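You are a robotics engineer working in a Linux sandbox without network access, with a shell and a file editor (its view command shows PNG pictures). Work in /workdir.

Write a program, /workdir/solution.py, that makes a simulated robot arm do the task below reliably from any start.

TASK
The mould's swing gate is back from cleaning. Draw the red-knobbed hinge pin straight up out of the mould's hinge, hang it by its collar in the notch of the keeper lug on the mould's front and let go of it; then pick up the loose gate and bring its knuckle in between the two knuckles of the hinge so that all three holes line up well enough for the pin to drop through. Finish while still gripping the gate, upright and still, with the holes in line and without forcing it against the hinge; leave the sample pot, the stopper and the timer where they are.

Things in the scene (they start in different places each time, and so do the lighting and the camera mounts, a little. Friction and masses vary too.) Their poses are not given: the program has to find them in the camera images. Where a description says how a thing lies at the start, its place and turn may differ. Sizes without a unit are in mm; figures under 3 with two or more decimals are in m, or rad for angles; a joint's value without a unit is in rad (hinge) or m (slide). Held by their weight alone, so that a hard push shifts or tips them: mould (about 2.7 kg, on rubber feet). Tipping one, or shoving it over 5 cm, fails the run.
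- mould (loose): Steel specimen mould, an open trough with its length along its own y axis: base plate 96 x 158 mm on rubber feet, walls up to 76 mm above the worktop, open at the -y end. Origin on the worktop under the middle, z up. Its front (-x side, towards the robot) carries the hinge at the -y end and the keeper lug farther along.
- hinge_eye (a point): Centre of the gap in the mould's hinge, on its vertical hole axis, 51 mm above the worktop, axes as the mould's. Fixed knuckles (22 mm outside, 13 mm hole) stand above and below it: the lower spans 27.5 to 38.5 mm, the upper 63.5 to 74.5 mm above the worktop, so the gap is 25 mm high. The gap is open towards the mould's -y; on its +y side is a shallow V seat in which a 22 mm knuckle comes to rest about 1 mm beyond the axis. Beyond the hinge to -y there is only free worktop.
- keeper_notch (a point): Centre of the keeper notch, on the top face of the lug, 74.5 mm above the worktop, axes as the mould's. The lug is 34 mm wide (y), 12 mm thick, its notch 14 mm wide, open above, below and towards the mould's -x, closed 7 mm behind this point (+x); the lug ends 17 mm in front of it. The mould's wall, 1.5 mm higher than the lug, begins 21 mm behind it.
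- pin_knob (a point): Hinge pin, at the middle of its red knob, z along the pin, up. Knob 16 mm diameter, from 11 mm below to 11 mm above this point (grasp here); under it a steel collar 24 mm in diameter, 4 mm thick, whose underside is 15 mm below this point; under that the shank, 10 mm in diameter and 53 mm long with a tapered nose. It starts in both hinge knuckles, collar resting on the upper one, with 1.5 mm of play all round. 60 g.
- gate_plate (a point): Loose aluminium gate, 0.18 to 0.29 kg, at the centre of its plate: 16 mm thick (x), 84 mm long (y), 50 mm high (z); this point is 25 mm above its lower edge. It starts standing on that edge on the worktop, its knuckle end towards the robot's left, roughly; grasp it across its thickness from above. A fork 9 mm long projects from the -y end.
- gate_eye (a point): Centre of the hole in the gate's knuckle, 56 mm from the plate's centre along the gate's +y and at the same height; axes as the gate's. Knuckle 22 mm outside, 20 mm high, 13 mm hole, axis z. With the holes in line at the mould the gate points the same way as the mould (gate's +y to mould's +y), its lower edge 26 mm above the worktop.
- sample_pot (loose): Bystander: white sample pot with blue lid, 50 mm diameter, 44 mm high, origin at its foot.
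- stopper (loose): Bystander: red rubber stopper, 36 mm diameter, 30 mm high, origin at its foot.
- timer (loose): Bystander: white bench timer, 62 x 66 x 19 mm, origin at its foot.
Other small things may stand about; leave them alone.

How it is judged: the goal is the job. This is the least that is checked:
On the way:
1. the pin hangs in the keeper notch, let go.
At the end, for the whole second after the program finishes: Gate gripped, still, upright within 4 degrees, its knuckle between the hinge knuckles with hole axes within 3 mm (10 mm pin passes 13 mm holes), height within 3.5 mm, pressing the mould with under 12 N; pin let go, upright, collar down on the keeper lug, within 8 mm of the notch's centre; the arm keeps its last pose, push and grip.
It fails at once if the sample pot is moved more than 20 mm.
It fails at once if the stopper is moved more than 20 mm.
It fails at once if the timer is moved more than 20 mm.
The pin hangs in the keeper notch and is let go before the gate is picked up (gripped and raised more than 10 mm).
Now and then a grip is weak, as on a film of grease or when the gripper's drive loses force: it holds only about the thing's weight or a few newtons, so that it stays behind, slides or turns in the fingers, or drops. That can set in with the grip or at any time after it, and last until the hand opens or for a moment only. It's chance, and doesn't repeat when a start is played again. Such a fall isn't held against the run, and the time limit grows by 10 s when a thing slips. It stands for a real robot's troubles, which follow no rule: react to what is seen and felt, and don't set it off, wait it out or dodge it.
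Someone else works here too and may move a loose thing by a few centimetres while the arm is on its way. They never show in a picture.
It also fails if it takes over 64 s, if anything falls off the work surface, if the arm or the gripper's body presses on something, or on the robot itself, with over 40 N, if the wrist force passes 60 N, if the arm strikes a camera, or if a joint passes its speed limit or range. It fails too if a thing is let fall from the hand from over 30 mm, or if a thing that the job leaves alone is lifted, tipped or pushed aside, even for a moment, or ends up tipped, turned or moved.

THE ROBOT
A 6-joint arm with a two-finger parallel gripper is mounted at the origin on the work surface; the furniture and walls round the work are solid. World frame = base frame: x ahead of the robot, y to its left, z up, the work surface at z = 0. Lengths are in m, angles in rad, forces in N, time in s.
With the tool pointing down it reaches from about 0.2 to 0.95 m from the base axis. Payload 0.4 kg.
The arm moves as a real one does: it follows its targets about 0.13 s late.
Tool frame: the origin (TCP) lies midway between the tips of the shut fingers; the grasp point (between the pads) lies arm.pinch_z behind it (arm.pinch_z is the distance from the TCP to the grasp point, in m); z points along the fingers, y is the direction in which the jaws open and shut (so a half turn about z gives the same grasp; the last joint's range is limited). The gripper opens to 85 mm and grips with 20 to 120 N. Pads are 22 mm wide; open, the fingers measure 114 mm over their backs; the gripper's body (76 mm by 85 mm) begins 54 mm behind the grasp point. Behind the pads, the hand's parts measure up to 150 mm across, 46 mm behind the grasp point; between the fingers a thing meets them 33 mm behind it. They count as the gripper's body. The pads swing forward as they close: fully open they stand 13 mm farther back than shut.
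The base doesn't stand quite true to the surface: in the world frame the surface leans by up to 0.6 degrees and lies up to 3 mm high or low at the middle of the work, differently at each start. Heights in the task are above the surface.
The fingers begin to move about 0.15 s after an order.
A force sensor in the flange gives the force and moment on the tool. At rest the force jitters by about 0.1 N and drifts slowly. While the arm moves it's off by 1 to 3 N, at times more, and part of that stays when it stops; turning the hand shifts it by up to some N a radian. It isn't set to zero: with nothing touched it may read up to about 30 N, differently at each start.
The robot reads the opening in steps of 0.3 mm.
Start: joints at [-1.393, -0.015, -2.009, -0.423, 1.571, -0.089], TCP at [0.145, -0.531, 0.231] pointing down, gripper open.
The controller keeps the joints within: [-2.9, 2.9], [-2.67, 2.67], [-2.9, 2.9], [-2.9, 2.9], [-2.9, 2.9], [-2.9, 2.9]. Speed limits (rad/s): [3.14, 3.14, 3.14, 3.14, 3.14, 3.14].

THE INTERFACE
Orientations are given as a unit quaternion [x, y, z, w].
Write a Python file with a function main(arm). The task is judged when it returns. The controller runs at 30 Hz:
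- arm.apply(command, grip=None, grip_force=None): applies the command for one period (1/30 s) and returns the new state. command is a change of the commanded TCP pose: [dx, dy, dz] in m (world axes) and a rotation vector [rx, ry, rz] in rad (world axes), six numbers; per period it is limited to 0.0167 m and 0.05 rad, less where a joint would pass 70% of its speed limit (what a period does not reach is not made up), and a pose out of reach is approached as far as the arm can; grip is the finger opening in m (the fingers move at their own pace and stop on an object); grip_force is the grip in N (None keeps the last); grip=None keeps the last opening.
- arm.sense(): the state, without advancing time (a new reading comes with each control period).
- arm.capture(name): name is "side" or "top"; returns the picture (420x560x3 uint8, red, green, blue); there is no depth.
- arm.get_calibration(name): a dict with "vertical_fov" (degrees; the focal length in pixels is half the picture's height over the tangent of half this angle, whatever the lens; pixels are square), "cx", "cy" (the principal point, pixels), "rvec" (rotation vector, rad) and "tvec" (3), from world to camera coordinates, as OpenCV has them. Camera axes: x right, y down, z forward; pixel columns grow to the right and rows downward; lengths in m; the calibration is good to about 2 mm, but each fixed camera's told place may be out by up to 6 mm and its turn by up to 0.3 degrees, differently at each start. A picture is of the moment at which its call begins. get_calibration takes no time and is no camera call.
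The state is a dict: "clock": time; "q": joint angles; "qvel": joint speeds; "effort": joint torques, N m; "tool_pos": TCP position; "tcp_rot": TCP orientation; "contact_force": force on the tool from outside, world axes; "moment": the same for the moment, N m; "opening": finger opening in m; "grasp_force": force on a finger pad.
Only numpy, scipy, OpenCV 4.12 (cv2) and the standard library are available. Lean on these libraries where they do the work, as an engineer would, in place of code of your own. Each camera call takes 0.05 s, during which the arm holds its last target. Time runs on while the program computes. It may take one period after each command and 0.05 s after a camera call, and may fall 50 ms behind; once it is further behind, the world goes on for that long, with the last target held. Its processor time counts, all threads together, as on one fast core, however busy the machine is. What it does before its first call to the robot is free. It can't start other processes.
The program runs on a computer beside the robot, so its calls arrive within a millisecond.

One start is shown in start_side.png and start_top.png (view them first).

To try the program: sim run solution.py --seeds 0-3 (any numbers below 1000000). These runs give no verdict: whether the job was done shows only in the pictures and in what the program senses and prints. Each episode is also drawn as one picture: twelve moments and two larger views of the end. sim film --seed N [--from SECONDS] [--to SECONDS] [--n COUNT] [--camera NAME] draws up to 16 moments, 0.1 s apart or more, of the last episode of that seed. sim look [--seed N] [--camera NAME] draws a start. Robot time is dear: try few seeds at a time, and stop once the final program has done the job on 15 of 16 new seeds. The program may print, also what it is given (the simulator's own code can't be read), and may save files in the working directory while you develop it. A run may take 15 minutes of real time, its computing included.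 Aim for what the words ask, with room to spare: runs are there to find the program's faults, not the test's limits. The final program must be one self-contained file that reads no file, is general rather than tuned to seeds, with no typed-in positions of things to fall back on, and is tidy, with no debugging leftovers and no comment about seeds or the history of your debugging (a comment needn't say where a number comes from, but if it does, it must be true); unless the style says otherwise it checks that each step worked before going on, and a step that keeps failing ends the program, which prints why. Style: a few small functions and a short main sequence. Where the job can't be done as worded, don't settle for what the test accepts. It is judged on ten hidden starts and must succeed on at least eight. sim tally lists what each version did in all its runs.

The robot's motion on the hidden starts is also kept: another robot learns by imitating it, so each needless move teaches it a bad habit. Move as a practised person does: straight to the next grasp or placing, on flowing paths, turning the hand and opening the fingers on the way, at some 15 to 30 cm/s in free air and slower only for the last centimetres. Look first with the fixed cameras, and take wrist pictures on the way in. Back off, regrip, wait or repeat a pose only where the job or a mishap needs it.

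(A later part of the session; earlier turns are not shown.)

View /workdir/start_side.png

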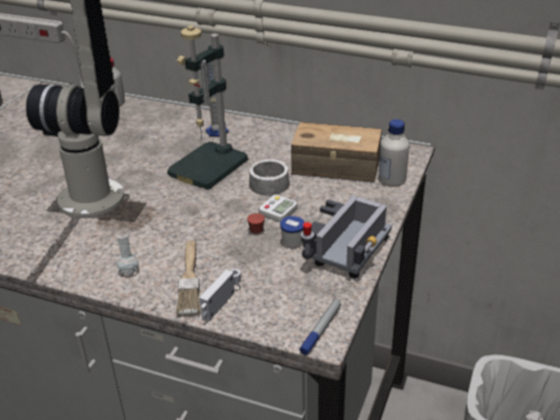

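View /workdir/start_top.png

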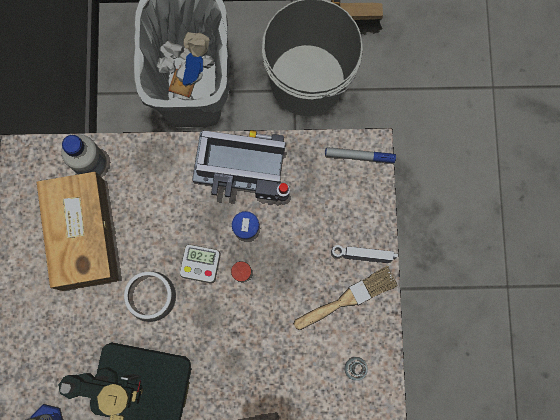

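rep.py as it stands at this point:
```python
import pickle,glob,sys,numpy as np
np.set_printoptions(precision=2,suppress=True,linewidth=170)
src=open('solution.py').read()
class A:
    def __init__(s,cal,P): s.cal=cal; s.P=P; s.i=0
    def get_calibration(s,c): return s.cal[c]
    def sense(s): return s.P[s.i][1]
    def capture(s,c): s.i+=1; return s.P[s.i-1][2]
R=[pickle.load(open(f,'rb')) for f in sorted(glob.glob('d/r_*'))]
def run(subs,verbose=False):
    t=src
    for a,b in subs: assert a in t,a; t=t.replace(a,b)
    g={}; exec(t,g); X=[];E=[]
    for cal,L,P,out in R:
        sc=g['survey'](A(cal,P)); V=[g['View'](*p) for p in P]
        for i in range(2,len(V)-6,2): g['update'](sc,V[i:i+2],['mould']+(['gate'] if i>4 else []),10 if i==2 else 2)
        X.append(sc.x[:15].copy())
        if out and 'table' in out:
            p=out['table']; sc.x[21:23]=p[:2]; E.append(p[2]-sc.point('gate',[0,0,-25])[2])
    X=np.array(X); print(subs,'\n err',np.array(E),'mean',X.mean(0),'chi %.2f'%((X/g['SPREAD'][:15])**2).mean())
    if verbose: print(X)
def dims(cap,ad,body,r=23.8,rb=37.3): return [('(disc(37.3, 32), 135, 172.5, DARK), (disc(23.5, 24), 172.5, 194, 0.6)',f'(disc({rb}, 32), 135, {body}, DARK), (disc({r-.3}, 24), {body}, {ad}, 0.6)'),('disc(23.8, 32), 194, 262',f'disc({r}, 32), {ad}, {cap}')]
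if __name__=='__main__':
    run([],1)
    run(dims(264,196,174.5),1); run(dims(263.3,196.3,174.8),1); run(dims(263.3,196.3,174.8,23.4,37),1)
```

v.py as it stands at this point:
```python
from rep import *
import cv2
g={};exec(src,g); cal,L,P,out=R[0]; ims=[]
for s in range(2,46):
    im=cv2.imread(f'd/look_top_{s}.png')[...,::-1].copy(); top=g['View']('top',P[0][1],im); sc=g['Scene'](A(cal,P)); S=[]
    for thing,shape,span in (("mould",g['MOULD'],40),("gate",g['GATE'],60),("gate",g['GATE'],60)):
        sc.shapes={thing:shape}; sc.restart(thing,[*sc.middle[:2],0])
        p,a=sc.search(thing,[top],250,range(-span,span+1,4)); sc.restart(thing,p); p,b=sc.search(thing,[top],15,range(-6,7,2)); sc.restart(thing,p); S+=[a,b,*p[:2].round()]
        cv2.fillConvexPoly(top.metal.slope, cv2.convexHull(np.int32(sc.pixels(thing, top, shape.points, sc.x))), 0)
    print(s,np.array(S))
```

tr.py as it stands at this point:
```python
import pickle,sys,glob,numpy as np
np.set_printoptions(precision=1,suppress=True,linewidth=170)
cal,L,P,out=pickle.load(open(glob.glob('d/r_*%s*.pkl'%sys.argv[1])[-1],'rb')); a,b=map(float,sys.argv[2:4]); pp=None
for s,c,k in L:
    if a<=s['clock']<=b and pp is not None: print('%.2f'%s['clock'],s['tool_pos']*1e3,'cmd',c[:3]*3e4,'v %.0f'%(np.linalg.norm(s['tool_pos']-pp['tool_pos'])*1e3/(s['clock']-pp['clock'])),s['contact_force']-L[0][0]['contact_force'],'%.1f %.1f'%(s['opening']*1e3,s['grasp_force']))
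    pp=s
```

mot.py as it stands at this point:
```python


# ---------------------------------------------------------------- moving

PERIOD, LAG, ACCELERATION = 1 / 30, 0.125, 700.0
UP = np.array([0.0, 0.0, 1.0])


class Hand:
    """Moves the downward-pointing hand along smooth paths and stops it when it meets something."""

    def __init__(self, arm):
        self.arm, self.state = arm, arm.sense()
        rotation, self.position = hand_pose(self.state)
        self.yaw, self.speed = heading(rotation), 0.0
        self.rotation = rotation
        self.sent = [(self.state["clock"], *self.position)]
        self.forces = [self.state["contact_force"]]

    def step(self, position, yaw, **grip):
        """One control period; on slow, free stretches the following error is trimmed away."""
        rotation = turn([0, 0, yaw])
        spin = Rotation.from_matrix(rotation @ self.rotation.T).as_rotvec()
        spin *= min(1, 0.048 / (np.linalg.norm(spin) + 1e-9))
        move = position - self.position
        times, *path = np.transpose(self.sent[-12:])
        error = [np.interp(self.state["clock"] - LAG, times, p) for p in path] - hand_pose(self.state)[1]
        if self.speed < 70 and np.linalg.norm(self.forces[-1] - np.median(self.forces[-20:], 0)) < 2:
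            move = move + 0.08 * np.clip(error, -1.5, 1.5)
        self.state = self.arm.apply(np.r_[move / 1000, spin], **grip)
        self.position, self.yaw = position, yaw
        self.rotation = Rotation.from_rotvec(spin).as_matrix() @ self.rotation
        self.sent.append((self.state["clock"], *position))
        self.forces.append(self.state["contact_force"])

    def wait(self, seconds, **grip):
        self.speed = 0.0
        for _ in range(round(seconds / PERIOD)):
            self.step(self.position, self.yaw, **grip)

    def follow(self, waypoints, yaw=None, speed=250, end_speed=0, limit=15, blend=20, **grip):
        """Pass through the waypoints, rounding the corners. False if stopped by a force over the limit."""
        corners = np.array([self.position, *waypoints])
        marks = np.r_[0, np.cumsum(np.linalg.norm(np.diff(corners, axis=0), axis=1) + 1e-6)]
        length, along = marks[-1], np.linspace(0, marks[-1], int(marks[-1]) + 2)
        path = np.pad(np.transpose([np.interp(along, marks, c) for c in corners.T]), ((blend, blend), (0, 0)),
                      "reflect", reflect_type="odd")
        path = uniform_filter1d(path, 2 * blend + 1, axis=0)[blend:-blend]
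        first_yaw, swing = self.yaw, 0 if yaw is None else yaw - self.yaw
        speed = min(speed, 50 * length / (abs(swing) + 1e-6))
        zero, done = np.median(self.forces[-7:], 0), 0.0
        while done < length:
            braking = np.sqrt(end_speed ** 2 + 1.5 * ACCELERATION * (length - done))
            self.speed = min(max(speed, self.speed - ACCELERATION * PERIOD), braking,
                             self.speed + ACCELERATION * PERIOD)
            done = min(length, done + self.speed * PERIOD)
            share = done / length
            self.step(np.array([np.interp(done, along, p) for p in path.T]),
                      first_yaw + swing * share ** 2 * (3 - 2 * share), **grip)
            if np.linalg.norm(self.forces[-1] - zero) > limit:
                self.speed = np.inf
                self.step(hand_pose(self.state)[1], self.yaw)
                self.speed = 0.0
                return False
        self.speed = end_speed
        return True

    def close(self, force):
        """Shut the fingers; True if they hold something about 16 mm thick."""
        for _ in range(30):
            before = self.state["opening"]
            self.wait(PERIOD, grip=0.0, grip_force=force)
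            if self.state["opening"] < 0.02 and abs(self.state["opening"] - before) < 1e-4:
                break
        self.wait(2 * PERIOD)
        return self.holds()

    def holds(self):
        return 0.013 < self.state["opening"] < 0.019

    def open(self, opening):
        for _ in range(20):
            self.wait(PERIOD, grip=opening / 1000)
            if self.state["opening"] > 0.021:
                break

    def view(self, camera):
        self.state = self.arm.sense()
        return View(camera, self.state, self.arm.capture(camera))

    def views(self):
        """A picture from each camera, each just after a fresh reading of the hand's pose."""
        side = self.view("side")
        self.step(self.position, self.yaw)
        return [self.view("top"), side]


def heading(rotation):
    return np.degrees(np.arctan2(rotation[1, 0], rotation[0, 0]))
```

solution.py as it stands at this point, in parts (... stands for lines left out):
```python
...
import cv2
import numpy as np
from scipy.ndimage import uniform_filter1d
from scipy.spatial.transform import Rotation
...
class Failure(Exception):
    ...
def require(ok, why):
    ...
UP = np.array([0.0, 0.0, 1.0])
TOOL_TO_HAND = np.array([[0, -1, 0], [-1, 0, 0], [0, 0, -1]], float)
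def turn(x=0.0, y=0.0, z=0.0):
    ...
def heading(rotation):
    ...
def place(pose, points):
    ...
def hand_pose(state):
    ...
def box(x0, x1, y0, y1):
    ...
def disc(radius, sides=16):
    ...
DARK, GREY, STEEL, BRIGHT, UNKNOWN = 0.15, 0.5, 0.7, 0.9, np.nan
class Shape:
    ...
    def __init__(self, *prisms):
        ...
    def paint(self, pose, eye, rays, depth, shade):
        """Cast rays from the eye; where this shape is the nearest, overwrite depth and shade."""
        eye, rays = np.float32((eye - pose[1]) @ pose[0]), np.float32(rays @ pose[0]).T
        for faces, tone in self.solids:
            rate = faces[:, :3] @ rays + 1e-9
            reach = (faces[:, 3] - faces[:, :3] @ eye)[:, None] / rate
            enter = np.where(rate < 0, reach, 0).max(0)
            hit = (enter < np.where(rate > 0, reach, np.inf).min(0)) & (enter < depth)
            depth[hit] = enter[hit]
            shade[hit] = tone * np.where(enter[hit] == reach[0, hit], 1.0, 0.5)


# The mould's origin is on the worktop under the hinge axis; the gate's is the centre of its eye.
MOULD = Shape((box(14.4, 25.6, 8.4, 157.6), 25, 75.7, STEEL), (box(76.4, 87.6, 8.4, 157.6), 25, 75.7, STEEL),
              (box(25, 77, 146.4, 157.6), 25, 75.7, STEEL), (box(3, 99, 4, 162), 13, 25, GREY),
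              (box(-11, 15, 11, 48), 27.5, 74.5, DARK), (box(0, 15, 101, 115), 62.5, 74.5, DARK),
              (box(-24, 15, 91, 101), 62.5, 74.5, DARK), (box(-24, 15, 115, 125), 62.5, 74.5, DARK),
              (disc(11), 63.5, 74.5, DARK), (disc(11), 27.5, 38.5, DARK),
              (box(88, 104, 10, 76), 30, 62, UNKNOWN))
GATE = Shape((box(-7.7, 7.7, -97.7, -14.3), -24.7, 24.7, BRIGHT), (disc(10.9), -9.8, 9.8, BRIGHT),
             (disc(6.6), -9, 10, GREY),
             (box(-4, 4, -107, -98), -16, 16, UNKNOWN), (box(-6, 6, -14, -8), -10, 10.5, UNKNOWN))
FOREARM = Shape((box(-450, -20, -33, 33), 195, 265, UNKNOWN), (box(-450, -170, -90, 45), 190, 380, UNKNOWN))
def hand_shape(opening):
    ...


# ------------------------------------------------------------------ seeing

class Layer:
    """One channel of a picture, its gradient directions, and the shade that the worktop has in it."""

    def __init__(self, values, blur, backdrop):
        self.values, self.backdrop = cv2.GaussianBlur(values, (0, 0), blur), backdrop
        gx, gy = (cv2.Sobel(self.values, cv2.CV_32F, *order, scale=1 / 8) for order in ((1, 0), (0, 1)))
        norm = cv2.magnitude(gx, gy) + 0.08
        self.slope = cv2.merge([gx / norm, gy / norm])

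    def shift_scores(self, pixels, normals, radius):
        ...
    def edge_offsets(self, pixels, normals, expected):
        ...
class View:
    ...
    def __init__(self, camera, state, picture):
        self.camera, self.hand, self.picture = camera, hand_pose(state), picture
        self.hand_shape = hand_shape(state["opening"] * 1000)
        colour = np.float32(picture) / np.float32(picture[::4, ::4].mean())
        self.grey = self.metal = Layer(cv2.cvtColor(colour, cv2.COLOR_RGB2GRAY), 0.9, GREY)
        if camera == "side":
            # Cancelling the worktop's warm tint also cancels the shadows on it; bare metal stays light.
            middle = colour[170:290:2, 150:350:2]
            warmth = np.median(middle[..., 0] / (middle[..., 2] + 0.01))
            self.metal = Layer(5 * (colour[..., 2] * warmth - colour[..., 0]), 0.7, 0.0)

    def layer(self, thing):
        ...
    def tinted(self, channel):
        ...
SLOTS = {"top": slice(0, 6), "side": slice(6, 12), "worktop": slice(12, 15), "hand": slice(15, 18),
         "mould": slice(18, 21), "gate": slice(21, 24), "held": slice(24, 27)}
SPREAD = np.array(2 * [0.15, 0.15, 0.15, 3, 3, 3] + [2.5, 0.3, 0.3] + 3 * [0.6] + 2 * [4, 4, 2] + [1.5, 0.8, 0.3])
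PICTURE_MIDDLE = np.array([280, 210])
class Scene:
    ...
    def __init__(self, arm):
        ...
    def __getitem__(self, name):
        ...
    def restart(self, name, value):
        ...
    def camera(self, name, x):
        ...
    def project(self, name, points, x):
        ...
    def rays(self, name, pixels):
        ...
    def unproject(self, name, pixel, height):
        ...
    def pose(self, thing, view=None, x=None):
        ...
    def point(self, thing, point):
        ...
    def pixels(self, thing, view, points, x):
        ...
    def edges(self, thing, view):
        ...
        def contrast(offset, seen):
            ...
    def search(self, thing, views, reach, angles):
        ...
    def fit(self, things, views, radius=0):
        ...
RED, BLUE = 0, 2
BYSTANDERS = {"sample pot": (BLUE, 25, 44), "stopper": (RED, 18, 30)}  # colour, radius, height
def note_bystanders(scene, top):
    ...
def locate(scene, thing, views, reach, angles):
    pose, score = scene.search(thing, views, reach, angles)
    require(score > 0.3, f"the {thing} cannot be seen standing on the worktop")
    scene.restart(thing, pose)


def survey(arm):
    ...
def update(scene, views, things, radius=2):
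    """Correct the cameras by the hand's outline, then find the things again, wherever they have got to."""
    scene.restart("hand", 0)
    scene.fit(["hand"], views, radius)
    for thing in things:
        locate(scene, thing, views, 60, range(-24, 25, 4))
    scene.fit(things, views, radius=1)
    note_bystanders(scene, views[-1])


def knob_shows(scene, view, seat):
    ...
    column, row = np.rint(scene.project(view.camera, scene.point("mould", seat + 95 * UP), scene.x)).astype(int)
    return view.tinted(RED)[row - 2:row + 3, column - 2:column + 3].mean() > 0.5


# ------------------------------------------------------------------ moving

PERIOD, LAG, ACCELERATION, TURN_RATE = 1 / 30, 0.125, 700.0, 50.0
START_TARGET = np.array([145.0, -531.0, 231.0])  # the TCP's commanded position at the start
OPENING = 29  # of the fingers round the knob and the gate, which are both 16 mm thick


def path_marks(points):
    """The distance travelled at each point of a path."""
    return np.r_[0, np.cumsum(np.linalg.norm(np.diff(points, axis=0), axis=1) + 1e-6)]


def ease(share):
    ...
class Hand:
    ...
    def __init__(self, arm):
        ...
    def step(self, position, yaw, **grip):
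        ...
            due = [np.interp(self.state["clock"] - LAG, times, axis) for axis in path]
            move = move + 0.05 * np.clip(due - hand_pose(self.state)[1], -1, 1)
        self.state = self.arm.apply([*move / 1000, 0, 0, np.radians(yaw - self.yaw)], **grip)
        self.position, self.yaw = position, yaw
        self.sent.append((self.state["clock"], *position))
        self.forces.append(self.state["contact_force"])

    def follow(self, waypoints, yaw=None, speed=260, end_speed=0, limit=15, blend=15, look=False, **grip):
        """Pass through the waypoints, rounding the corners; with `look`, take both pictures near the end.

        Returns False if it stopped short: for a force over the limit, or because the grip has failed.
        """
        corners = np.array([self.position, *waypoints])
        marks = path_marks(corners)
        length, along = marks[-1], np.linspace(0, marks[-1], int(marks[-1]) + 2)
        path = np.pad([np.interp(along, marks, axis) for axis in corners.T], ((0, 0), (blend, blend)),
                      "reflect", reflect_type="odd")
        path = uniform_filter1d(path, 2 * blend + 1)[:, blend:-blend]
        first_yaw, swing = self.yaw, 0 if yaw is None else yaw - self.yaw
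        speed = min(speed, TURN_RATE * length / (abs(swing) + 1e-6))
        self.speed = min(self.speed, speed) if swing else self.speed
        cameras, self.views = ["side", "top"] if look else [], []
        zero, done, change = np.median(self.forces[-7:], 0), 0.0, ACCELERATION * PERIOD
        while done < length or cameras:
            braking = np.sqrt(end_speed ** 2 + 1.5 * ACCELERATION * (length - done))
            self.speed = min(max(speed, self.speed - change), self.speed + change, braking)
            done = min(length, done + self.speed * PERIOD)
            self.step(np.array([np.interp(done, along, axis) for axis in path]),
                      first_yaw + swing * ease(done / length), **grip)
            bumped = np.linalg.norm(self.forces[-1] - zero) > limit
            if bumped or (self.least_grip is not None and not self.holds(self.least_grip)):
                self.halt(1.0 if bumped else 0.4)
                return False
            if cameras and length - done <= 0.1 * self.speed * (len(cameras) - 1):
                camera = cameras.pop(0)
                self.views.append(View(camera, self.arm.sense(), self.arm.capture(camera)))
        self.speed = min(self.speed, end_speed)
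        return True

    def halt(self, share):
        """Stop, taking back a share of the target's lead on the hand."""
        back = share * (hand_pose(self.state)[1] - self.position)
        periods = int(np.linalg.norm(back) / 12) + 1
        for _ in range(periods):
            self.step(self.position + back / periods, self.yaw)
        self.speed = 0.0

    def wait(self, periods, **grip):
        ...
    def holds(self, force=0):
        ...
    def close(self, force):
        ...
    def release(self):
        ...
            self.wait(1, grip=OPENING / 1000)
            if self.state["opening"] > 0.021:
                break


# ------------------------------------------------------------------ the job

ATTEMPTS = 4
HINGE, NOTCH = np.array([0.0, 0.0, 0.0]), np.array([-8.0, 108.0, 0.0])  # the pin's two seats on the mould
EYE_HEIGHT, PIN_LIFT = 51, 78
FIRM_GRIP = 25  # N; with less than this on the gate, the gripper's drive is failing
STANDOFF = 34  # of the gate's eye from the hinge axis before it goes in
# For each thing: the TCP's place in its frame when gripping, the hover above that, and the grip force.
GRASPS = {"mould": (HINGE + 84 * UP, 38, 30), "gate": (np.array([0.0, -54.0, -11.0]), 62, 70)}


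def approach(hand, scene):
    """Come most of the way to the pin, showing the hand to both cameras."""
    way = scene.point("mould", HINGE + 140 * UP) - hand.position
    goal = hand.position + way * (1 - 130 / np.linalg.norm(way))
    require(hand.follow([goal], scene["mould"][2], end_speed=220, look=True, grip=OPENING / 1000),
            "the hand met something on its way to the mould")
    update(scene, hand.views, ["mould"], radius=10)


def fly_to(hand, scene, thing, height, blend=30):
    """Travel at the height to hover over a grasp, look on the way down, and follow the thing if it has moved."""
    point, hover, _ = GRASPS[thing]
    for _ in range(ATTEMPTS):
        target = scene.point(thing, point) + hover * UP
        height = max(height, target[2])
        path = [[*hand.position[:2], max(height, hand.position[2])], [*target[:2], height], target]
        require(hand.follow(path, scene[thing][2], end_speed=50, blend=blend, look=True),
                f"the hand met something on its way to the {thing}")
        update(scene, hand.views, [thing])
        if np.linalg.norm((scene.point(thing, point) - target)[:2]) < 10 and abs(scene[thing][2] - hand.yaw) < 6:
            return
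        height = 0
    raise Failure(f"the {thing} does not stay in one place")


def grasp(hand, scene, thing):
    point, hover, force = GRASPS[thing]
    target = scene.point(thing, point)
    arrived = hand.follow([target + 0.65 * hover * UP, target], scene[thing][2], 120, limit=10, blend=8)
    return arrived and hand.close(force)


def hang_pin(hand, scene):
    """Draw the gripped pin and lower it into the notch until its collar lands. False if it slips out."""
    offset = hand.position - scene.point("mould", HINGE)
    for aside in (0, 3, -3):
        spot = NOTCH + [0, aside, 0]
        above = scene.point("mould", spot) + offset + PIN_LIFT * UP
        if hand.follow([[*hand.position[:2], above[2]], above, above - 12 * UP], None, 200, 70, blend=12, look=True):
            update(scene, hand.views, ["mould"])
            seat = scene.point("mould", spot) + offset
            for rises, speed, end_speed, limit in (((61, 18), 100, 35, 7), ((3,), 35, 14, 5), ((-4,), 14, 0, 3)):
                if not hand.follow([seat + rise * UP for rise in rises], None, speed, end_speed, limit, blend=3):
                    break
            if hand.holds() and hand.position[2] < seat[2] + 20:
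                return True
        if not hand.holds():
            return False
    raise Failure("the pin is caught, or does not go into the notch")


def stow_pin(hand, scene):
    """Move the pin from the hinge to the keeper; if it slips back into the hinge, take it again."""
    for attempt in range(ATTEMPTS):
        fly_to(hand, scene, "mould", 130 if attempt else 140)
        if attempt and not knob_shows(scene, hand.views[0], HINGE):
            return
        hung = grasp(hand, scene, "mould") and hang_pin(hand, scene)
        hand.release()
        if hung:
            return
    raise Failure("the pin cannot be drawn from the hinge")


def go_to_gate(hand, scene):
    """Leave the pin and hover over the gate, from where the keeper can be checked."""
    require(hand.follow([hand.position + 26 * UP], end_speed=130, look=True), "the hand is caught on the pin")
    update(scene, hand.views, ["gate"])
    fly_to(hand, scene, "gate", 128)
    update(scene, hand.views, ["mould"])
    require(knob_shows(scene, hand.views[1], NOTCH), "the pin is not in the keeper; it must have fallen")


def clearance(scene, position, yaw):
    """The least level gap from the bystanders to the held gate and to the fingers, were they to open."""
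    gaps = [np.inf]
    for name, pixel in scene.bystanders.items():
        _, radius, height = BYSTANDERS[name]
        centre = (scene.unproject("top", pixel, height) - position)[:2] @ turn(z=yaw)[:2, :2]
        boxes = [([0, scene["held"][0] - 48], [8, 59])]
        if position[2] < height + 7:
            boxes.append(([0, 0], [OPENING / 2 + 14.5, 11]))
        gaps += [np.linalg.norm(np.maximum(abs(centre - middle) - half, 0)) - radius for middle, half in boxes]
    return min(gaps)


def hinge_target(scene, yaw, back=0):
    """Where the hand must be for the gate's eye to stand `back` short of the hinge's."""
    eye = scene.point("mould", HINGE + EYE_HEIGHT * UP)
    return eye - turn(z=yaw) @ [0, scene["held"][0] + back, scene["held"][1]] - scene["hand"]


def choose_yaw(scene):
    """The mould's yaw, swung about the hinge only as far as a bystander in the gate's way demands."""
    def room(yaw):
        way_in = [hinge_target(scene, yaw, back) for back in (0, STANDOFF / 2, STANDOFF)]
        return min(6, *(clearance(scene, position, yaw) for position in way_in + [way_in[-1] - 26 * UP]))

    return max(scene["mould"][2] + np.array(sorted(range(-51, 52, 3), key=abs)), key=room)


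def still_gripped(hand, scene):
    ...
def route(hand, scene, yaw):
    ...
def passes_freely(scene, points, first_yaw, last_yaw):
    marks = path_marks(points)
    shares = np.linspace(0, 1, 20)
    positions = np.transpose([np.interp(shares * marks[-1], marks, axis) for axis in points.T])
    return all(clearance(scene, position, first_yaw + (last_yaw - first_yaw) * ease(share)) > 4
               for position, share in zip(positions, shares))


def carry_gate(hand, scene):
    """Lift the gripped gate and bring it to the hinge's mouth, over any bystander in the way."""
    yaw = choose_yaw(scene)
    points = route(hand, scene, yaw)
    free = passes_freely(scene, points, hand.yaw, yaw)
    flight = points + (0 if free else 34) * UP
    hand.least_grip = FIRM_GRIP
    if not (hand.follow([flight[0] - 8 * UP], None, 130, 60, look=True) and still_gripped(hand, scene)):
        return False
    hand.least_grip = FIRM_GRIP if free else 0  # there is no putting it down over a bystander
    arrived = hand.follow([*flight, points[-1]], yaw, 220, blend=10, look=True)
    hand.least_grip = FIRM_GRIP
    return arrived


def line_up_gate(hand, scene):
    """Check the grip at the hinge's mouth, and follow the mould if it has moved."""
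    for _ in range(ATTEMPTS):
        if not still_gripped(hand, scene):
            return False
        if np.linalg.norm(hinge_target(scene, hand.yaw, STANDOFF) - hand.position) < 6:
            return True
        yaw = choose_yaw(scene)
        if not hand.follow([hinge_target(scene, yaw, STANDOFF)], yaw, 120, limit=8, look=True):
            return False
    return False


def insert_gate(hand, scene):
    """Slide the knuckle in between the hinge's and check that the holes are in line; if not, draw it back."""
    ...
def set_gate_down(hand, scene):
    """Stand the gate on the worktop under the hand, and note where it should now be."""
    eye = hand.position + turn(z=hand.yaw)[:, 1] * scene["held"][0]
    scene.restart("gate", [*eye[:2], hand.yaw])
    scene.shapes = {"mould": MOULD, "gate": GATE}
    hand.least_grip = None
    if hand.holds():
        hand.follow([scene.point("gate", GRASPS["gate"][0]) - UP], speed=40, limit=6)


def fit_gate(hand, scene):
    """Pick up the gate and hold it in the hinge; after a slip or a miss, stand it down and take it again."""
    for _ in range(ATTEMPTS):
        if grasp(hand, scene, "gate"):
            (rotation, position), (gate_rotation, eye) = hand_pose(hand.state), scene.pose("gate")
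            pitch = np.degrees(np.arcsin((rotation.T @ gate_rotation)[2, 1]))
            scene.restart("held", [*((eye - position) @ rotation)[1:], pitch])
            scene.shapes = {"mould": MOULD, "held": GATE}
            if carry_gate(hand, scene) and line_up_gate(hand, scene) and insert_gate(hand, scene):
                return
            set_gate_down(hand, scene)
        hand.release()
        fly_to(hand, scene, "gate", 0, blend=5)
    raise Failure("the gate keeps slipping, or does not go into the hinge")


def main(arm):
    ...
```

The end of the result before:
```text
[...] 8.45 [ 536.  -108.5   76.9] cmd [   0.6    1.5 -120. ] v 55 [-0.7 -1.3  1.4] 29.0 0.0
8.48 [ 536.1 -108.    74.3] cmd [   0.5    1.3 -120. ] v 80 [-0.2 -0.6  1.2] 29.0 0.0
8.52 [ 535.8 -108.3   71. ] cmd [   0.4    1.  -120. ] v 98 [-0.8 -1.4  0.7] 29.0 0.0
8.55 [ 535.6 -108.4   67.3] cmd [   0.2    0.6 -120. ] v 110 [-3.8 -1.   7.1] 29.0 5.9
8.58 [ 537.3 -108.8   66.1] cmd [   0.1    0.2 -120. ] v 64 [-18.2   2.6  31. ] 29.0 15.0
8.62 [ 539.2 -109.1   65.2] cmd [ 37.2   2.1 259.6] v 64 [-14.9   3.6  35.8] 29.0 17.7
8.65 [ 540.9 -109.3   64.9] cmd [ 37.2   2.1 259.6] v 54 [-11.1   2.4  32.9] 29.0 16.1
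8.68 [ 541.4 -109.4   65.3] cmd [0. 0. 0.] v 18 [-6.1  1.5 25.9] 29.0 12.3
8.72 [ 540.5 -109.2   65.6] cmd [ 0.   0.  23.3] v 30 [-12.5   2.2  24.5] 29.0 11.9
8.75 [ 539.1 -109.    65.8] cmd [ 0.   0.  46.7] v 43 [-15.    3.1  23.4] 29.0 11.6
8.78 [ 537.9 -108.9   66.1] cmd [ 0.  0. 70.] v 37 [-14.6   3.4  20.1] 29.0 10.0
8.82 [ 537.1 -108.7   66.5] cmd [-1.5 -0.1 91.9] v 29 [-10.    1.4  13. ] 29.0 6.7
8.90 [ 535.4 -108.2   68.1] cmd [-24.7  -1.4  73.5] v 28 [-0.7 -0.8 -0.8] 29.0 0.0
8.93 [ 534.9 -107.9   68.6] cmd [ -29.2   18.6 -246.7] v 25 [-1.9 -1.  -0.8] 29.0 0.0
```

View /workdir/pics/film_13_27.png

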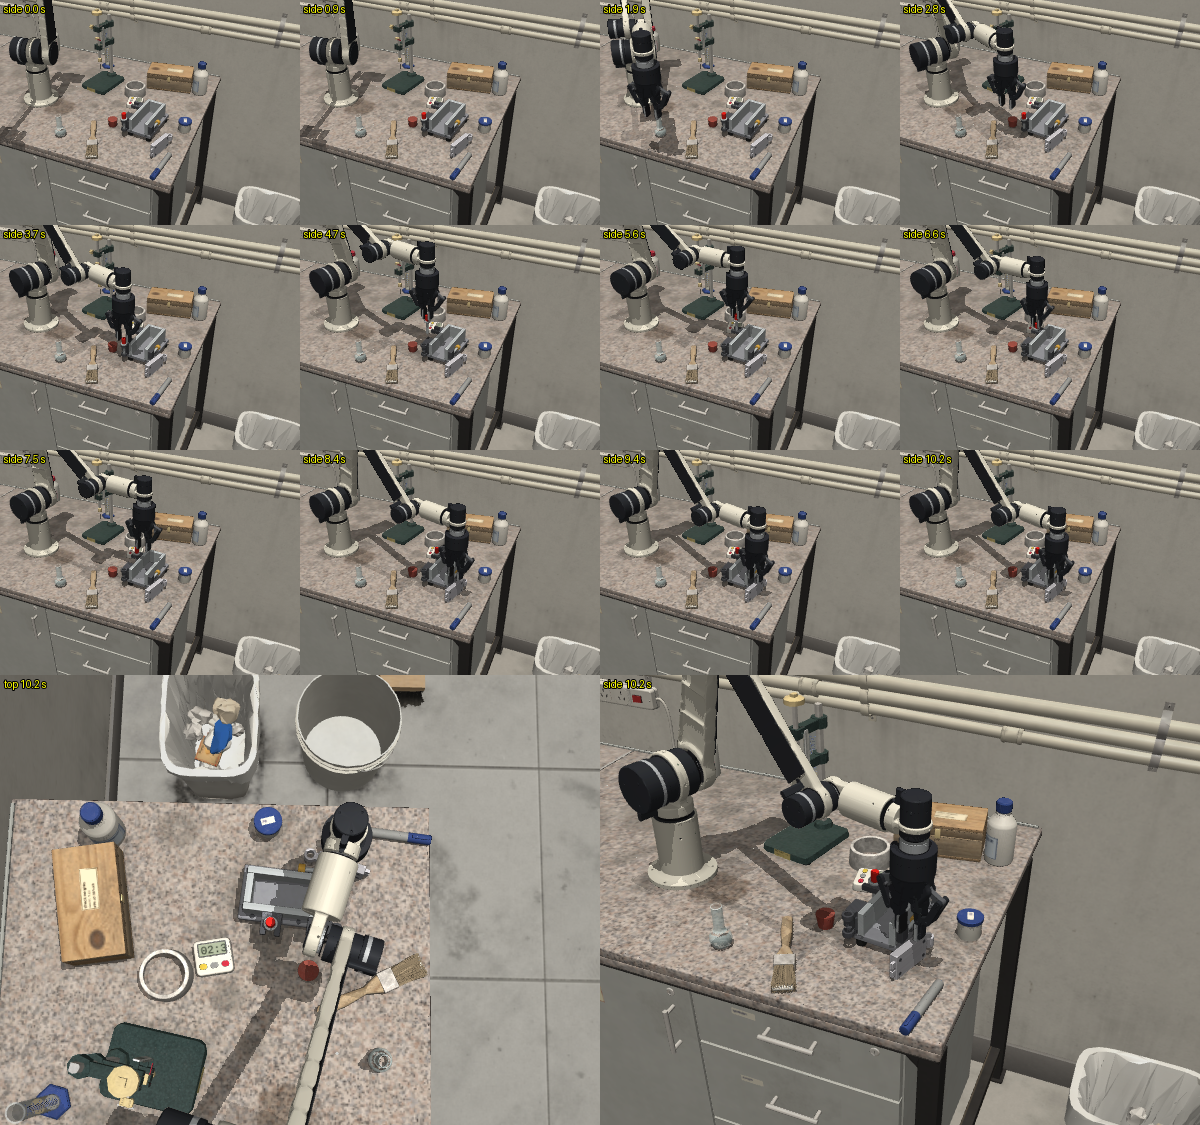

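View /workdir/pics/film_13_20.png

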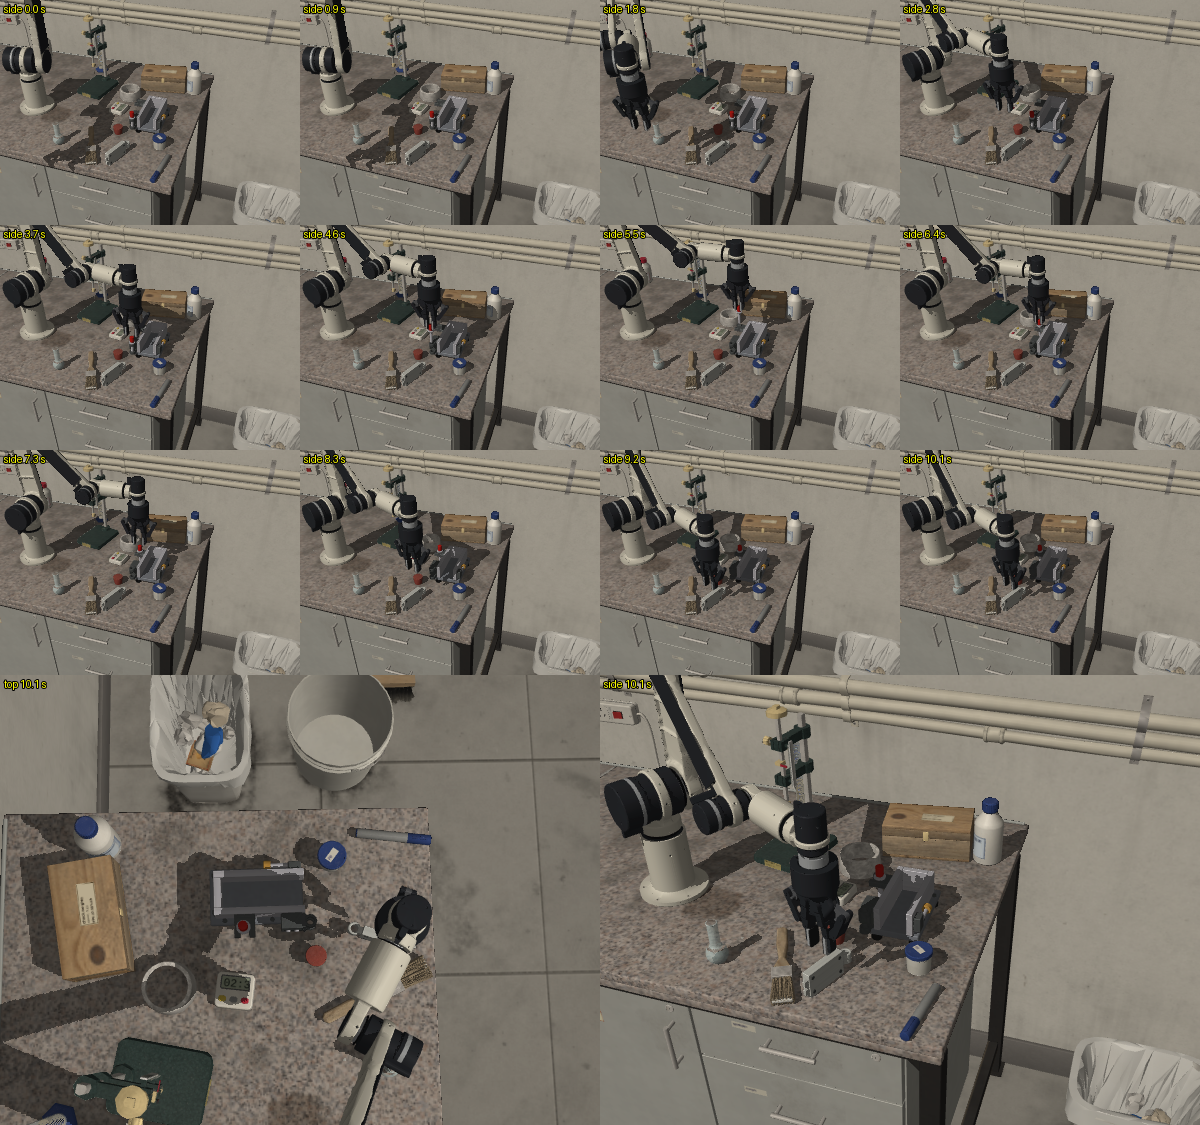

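```bash
cd /workdir; python3 - <<'E'
s=open('solution.py').read()
def rep(a,b):
    global s
    assert a in s,a; s=s.replace(a,b)
def cut(a,b,new):
    global s
    i=s.index(a); j=s.index(b); s=s[:i]+new+s[j:]
rep("def __init__(self, values, blur, backdrop):","def __init__(self, values, blur, backdrop, light):")
rep("norm = cv2.magnitude(gx, gy) + 0.08","norm = cv2.magnitude(gx, gy) + 0.08 * light")
rep('''        self.grey = self.metal = Layer(cv2.cvtColor(colour, cv2.COLOR_RGB2GRAY), 0.9, GREY)
''','''        grey = cv2.cvtColor(colour, cv2.COLOR_RGB2GRAY)
        light = np.clip(cv2.blur(grey, (13, 13)), 0.35, 1)
        self.grey = self.metal = Layer(grey, 0.9, GREY, light)
''')
rep("0.7, 0.0)","0.7, 0.0, light)")
rep("score > 0.3","score > 0.15")
rep("(box(88, 104, 10, 76), 30, 62, UNKNOWN)","(box(88, 107, 10, 76), 30, 64, UNKNOWN)")
rep("range(-24, 25, 4))","range(-16, 17, 4))")
# follow
rep("look=False, **grip):","look=False,\n               straight=0, **grip):")
rep('''        """Pass through the waypoints, rounding the corners; with `look`, take both pictures near the end.

        Returns False if it stopped short: for a force over the limit, or because the grip has failed.''','''        """Pass through the waypoints, rounding the corners and turning once `straight` mm are done.

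        With `look`, both pictures are taken near the end.
        Returns False if it stopped short: for a force over the limit, or because the grip has failed.''')
rep("TURN_RATE * length / (abs","TURN_RATE * (length - straight) / (abs")
rep("ease(done / length)","ease(max(0, done - straight) / (length - straight))")
rep('''            bumped = np.linalg.norm(self.forces[-1] - zero) > limit
            if bumped or (self.least_grip is not None and not self.holds(self.least_grip)):
                self.halt(1.0 if bumped else 0.4)
                return False
''','''            push, lead = self.forces[-1] - zero, self.position - hand_pose(self.state)[1]
            if np.linalg.norm(push) > limit:
                self.halt(push / STIFFNESS - lead)
                self.wait(7 if np.linalg.norm(push) > 7 else 0)
                return False
            if self.least_grip is not None and not self.holds(self.least_grip):
                self.halt(-0.4 * lead)
                return False
''')
rep('''    def halt(self, share):
        """Stop, taking back a share of the target's lead on the hand."""
        back = share * (hand_pose(self.state)[1] - self.position)
''','''    def halt(self, back):
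        """Stop, moving the target back towards the hand as fast as the controller allows."""
''')
rep("START_TARGET = ","STIFFNESS = 8.0  # of the arm, N/mm, roughly\nSTART_TARGET = ")
rep("marks = path_marks(corners)","marks = np.r_[0, np.cumsum(np.linalg.norm(np.diff(corners, axis=0), axis=1) + 1e-6)]")
cut("def path_marks","def ease","")
cut("ATTEMPTS = 4","def approach",'''ATTEMPTS = 4
HINGE, NOTCH = np.array([0.0, 0.0, 0.0]), np.array([-8.0, 108.0, 0.0])  # the pin's two seats on the mould
EYE_HEIGHT, PIN_LIFT = 51, 78
STANDOFF = 34  # of the gate's eye from the hinge axis before it goes in
FIRM_GRIP = 25  # N; with less than this on the gate, the gripper's drive is failing
# The room that the part-open hand needs: y of the middle, half sizes in x and y, height above the TCP.
HAND_ROOM = [(0, OPENING / 2 + 14.5, 11, -6), (0, 54, 20, 38), (0, 68, 40, 68)]


def bystander_rims(scene):
    rims = [np.insert(disc(BYSTANDERS[name][1], 32), 2, 0, axis=1) + scene.unproject("top", pixel, BYSTANDERS[name][2])
            for name, pixel in scene.bystanders.items()]
    return np.vstack([np.zeros((0, 3)), *rims])


def clearance(obstacles, position, yaw, boxes):
    """The least level gap between boxes carried by the hand and the obstacle points that reach up to them."""
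    x, y, z = ((obstacles - position) @ turn(z=yaw)).T
    return min(np.hypot(np.maximum(abs(x) - half_x, 0), np.maximum(abs(y - middle) - half_y, 0))[z > height]
               .min(initial=np.inf) for middle, half_x, half_y, height in boxes)


def carried_clearance(scene, poses):
    """The least gap from the bystanders to the hand and the held gate, over the (position, yaw) poses."""
    rims, boxes = bystander_rims(scene), HAND_ROOM + [(scene["held"][0] - 48, 9, 59, -np.inf)]
    return min(clearance(rims, position, yaw, boxes) for position, yaw in poses)


def pin_grasp(scene):
    """The TCP's position for the grasp, the hand's yaw, and the height to hover above it."""
    return scene.point("mould", HINGE + 84 * UP), scene["mould"][2], 38


def gate_grasp(scene):
    """Like pin_grasp: deep over the gate's middle, or else wherever along it the hand has room."""
    obstacles, yaw = np.vstack([bystander_rims(scene), scene.point("mould", MOULD.points)]), scene["gate"][2]
    spots = [(0, y, z) for z in (-11, 7) for y in sorted(range(-86, -29, 4), key=lambda y: abs(y + 54))]
    spot = max(spots, key=lambda spot: min(5, clearance(obstacles, scene.point("gate", spot), yaw, HAND_ROOM)))
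    return scene.point("gate", spot), yaw, 62


''')
cut("def fly_to","def hang_pin",'''def fly_to(hand, scene, plan, height, blend=30):
    """Travel at the height to hover over a planned grasp, and look; follow the thing if it has moved."""
    for _ in range(ATTEMPTS):
        target, yaw, hover = plan(scene)
        target = target + hover * UP
        height = max(height, target[2])
        path = [[*hand.position[:2], max(height, hand.position[2])], [*target[:2], height], target]
        require(hand.follow(path, yaw, end_speed=50, blend=blend, look=True), "the hand met something on its way")
        update(scene, hand.views, ["mould"] if plan is pin_grasp else ["mould", "gate"])
        target, yaw, _ = plan(scene)
        if np.linalg.norm((target - hand.position)[:2]) < 10 and abs(yaw - hand.yaw) < 6:
            return
        height = hand.position[2]
    raise Failure("what is to be grasped does not stay in one place")


def grasp(hand, scene, plan, force):
    target, yaw, hover = plan(scene)
    return hand.follow([target + 0.65 * hover * UP, target], yaw, 110, limit=8, blend=8) and hand.close(force)


''')
rep('fly_to(hand, scene, "mould", 130 if attempt else 140)','fly_to(hand, scene, pin_grasp, 140)')
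rep('grasp(hand, scene, "mould")','grasp(hand, scene, pin_grasp, force=30)')
rep('''    fly_to(hand, scene, "gate", 128)
    update(scene, hand.views, ["mould"])
''','''    fly_to(hand, scene, gate_grasp, 128)
''')
cut("def clearance(scene, position, yaw)","def hinge_target","")
rep('''        return min(6, *(clearance(scene, position, yaw) for position in way_in + [way_in[-1] - 26 * UP]))''','''        stood_down = way_in[-1] - 26 * UP
        return min(5, carried_clearance(scene, [(position, yaw) for position in [*way_in, stood_down]]))''')
cut("def route","def line_up_gate",'''def carry_gate(hand, scene):
    """Lift the gripped gate and bring it to the hinge's mouth, round the mould and over any bystander."""
    yaw = choose_yaw(scene)
    goal = hinge_target(scene, yaw, STANDOFF)
    raised = np.array([*hand.position[:2], goal[2]])
    # A gate that stands beside the mould is first drawn back along its own length.
    rotation, hinge = scene.pose("mould")
    back = max(0, (scene.point("gate", [0, 0, 0]) - hinge) @ rotation[:, 1] + STANDOFF)
    clear = raised - turn(z=hand.yaw)[:, 1] * back
    shares = np.linspace(0, 1, 15)
    poses = [(raised + s * (clear - raised), hand.yaw) for s in shares[::3]]
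    poses += [(clear + s * (goal - clear), hand.yaw + ease(s) * (yaw - hand.yaw)) for s in shares]
    free = carried_clearance(scene, poses) > 3
    extra = (0 if free else 34) * UP
    hand.least_grip = FIRM_GRIP
    if not (hand.follow([raised + extra - 8 * UP], None, 130, 60, look=True) and still_gripped(hand, scene)):
        return False
    hand.least_grip = FIRM_GRIP if free else 0  # there is no putting it down over a bystander
    arrived = hand.follow([raised + extra, clear + extra, goal + extra, goal], yaw, 220,
                          blend=10, look=True, straight=back)
    hand.least_grip = FIRM_GRIP
    return arrived


''')
rep('''hand.follow([scene.point("gate", GRASPS["gate"][0]) - UP], speed=40, limit=6)''','''hand.follow([scene.point("gate", [0, -scene["held"][0], -scene["held"][1] - 1])], speed=40, limit=6)''')
rep('if grasp(hand, scene, "gate"):','if grasp(hand, scene, gate_grasp, force=70):')
rep('fly_to(hand, scene, "gate", 0, blend=5)','fly_to(hand, scene, gate_grasp, 0, blend=5)')
open('solution.py','w').write(s)
E
cat > v.py <<'E'
from rep import *
import cProfile,pstats,time
g={};exec(src,g); X=[]
for f,(cal,L,P,out) in zip(sorted(glob.glob('d/r_*')),R):
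    sc=g['survey'](A(cal,P)); V=[g['View'](*p) for p in P]; S=[]
    for i in range(2,len(V),2):
        t=time.process_time(); g['update'](sc,V[i:i+2],['mould'],10 if i==2 else 2); t=time.process_time()-t
        S.append(sc.search('mould',V[i:i+2],3,[0])[1])
    print(f,np.array(S),round(t,3)); X.append(sc.x[:15])
print(np.array(X),np.mean(X,0),np.std(X,0))
pr=cProfile.Profile(); pr.enable(); 
for k in range(5): g['update'](sc,V[2:4],['mould','gate']); g['gate_grasp'](sc); g['View'](*P[0]); g['choose_yaw'](sc)
pr.disable(); pstats.Stats(pr).sort_stats('cumtime').print_stats(16)
E
python3 v.py; python3 tr.py 14256 13.7 17 | awk 'NR%3==0'
```

```text
d/r_13792_475785.pkl [0.53 0.53 0.49 0.56 0.55 0.57 0.55] 0.064
d/r_13794_499849.pkl [0.6  0.6  0.6  0.64 0.63 0.59 0.59] 0.068
d/r_13805_495659.pkl [0.58 0.6  0.59 0.58 0.59 0.52 0.56 0.56 0.57 0.56] 0.067
d/r_13807_482992.pkl [0.61 0.6  0.6  0.59 0.59 0.6  0.62 0.66 0.61 0.61] 0.069
d/r_14236_480482.pkl [0.39 0.41 0.46 0.46 0.33] 0.066
d/r_14237_472883.pkl [0.56 0.55 0.57 0.56 0.51 0.4 ] 0.034
d/r_14250_495617.pkl [0.55 0.5  0.53 0.5  0.62 0.59 0.65 0.61] 0.062
d/r_14256_466337.pkl [0.57 0.56 0.58 0.55 0.55 0.56 0.55 0.56] 0.072
[[ 0.    0.22 -0.15 -0.33 -1.09 -1.41 -0.1   0.13  0.02  1.16  2.89  3.   -2.99  0.03 -0.72]
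 [-0.2   0.07  0.12 -2.79  1.33  4.4   0.09 -0.12 -0.1  -0.83  3.53 -0.42  2.97  0.23  0.69]
 [ 0.07  0.2   0.11 -3.89 -3.09 -0.05  0.22 -0.12 -0.02  2.15  3.94  4.82  2.57  0.49  0.01]
 [ 0.09  0.02  0.13 -3.43  1.81  0.75  0.05 -0.23 -0.07 -0.21  0.7   2.78 -0.18  0.33 -0.13]
 [-0.09  0.16 -0.12  2.07 -1.03 -3.16 -0.18  0.04 -0.12 -0.75  3.34  0.79  1.91 -0.16 -0.24]
 [-0.01  0.14 -0.1  -1.84 -3.8  -0.44  0.12  0.1   0.02  0.27  1.51  2.64  2.99  0.34  0.02]
 [-0.    0.   -0.24 -6.41  1.36  0.77 -0.04 -0.05 -0.14 -2.28  3.99  2.54  0.09  0.16 -0.51]
 [-0.07 -0.02 -0.04 -6.67  3.25  5.6   0.01 -0.12 -0.05 -0.73  7.58  1.91  0.75  0.55  0.27]] [-0.03  0.1  -0.04 -2.91 -0.16  0.81  0.02 -0.05 -0.06 -0.15  3.44  2.26  1.01  0.25 -0.08] [0.09 0.09 0.13 2.75 2.33 2.71 0.12 0.12 0.06 1.27 1.91 1.46 1.91 0.22 0.41]
         153771 function calls (153071 primitive calls) in 0.717 seconds

   Ordered by: cumulative time
   List reduced from 217 to 16 due to restriction <16>

   ncalls  tottime  percall  cumtime  percall filename:lineno(function)
        5    0.000    0.000    0.588    0.118 <string>:354(update)
       10    0.000    0.000    0.421    0.042 <string>:330(locate)
       10    0.012    0.001    0.421    0.042 <string>:266(search)
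      210    0.005    0.000    0.338    0.002 <string>:126(shift_scores)
      210    0.293    0.001    0.293    0.001 {matchTemplate}
       10    0.007    0.001    0.150    0.015 <string>:286(fit)
       50    0.005    0.000    0.114    0.002 <string>:241(edges)
       10    0.000    0.000    0.101    0.010 {built-in method builtins.max}
      100    0.004    0.000    0.095    0.001 <string>:253(contrast)
        5    0.000    0.000    0.086    0.017 <string>:593(choose_yaw)
      175    0.001    0.000    0.086    0.000 <string>:595(room)
      250    0.069    0.000    0.079    0.000 <string>:79(paint)
      175    0.000    0.000    0.067    0.000 <string>:498(carried_clearance)
      930    0.001    0.000    0.054    0.000 <string>:238(pixels)
      850    0.004    0.000    0.046    0.000 <string>:491(clearance)
 1350/650    0.001    0.000    0.045    0.000 {built-in method builtins.min}


13.79 [ 538.  -127.4   40.5] cmd [ 0.1 -0.1  0. ] v 1 [-0.2 -0.4 -2.1] 15.3 52.9
13.89 [ 538.  -127.4   40.5] cmd [ 0.1 -0.1  4. ] v 1 [-0.5 -0.4 -2.1] 15.3 52.9
13.99 [ 538.1 -127.4   40.8] cmd [ 0.  -0.1  4. ] v 3 [-0.4 -0.1 -1.9] 15.3 52.9
14.09 [ 538.3 -127.5   41.3] cmd [-0.2 -0.1  3.9] v 6 [-0.3  0.2 -1.9] 15.3 52.9
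14.19 [ 538.1 -127.4   41.5] cmd [-0.  -0.1  4. ] v 3 [ 0.1  0.4 -1.9] 15.3 52.9
14.29 [ 537.9 -127.4   41.8] cmd [ 0.2 -0.2  4.2] v 3 [-0.   0.9 -2.4] 15.3 52.9
14.39 [ 537.8 -127.3   42.2] cmd [ 0.4 -0.3  4.4] v 4 [ 0.3  0.7 -1.8] 15.3 52.9
14.49 [ 537.6 -127.4   42.4] cmd [ 0.6 -0.2  4.5] v 4 [ 0.5  0.4 -2.2] 15.3 52.9
14.59 [ 537.5 -127.5   42.7] cmd [ 0.9 -0.1  4.6] v 3 [ 0.4  0.1 -2.4] 15.3 52.9
14.69 [ 537.3 -127.7   43.1] cmd [1.2 0.1 4.8] v 5 [ 0.6  0.7 -2.4] 15.3 52.9
14.79 [ 537.2 -127.8   43.4] cmd [1.5 0.6 4.9] v 6 [-0.2  0.7 -2.3] 15.3 52.9
14.89 [ 537.7 -127.4   44.1] cmd [ 0.7 -0.1  4.6] v 6 [ 0.3  0.6 -2.4] 15.3 52.8
14.99 [ 537.9 -127.4   44.5] cmd [ 0.6 -0.2  4.6] v 8 [ 0.1  0.5 -2.7] 15.3 52.6
15.09 [ 538.1 -127.6   45.1] cmd [  0.1   0.2 -19.8] v 6 [ 0.6  1.  -2.4] 15.3 52.2
15.19 [ 538.4 -127.7   45.4] cmd [ -0.3   0.5 -19.8] v 1 [ 0.5  1.  -2.7] 15.3 52.1
15.29 [ 538.9 -127.8   45.2] cmd [ -0.7   0.5 -21.5] v 11 [ 0.2  0.6 -1. ] 15.3 52.2
15.39 [ 539.4 -127.7   43.7] cmd [-1.5  0.2 -1.5] v 17 [-0.5 -0.2 -2. ] 15.3 52.2
15.49 [ 539.5 -127.8   42.7] cmd [-1.5  0.4 -1.5] v 8 [-0.3  0.3 -2. ] 15.3 52.2
15.59 [ 539.5 -127.9   42.1] cmd [-1.5  0.5 -1.5] v 4 [-0.2  0.4 -1.5] 15.3 52.2
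15.69 [ 539.6 -127.9   41.8] cmd [-1.5  0.7 -5.5] v 4 [-0.4  0.3 -1.5] 15.3 52.2
15.79 [ 539.5 -127.9   41.3] cmd [-1.5  0.8 -5.5] v 9 [-0.5 -0.1 -1.3] 15.3 52.2
15.89 [ 539.1 -127.4   40.4] cmd [-1.5  0.1 -5. ] v 7 [-0.5 -0.5 -0.8] 15.3 52.1
15.99 [ 538.8 -127.1   39.7] cmd [-1.2 -0.2 -4.7] v 11 [ 0.1 -0.3 -0.5] 15.3 51.9
16.09 [ 538.4 -126.9   39. ] cmd [-0.6 -0.8 -4.1] v 6 [-0.6 -0.5 -0. ] 15.3 51.8
16.19 [ 538.3 -127.1   38.6] cmd [-0.3 -0.6 -3.9] v 4 [ 0.4 -0.9 -0.4] 15.3 51.7
16.29 [ 538.2 -127.2   38.2] cmd [-0.2 -0.4 -4. ] v 5 [ 0.7 -0.8 -0.4] 15.3 51.7
16.39 [ 538.1 -127.4   37.7] cmd [-0.1 -0.2 -3.9] v 9 [ 0.2 -0.6 -0.4] 15.3 51.6
16.49 [ 537.8 -127.9   37.2] cmd [ 0.3  0.5 -3.7] v 6 [ 0.8 -0.9 -0.3] 15.3 51.5
16.59 [ 537.6 -128.2   36.6] cmd [ 0.7  1.1 -3.5] v 7 [ 0.8 -0.7 -0.4] 15.3 51.5
16.69 [ 537.5 -128.5   36.2] cmd [ 1.   1.5 -3.4] v 3 [ 0.5 -0.9 -0.2] 15.3 51.5
16.79 [ 537.4 -128.6   35.9] cmd [ 3.9  6.2 19.7] v 3 [ 1.1 -0.8 -0.1] 15.3 51.5
16.89 [ 537.2 -128.9   35.9] cmd [ 3.9  6.2 19.4] v 4 [ 1.2 -0.4 -0.6] 15.3 51.4
16.99 [ 536.9 -128.5   36.3] cmd [ 3.5  4.8 17.4] v 13 [ 2.8 -2.  -1.4] 15.3 51.1
```

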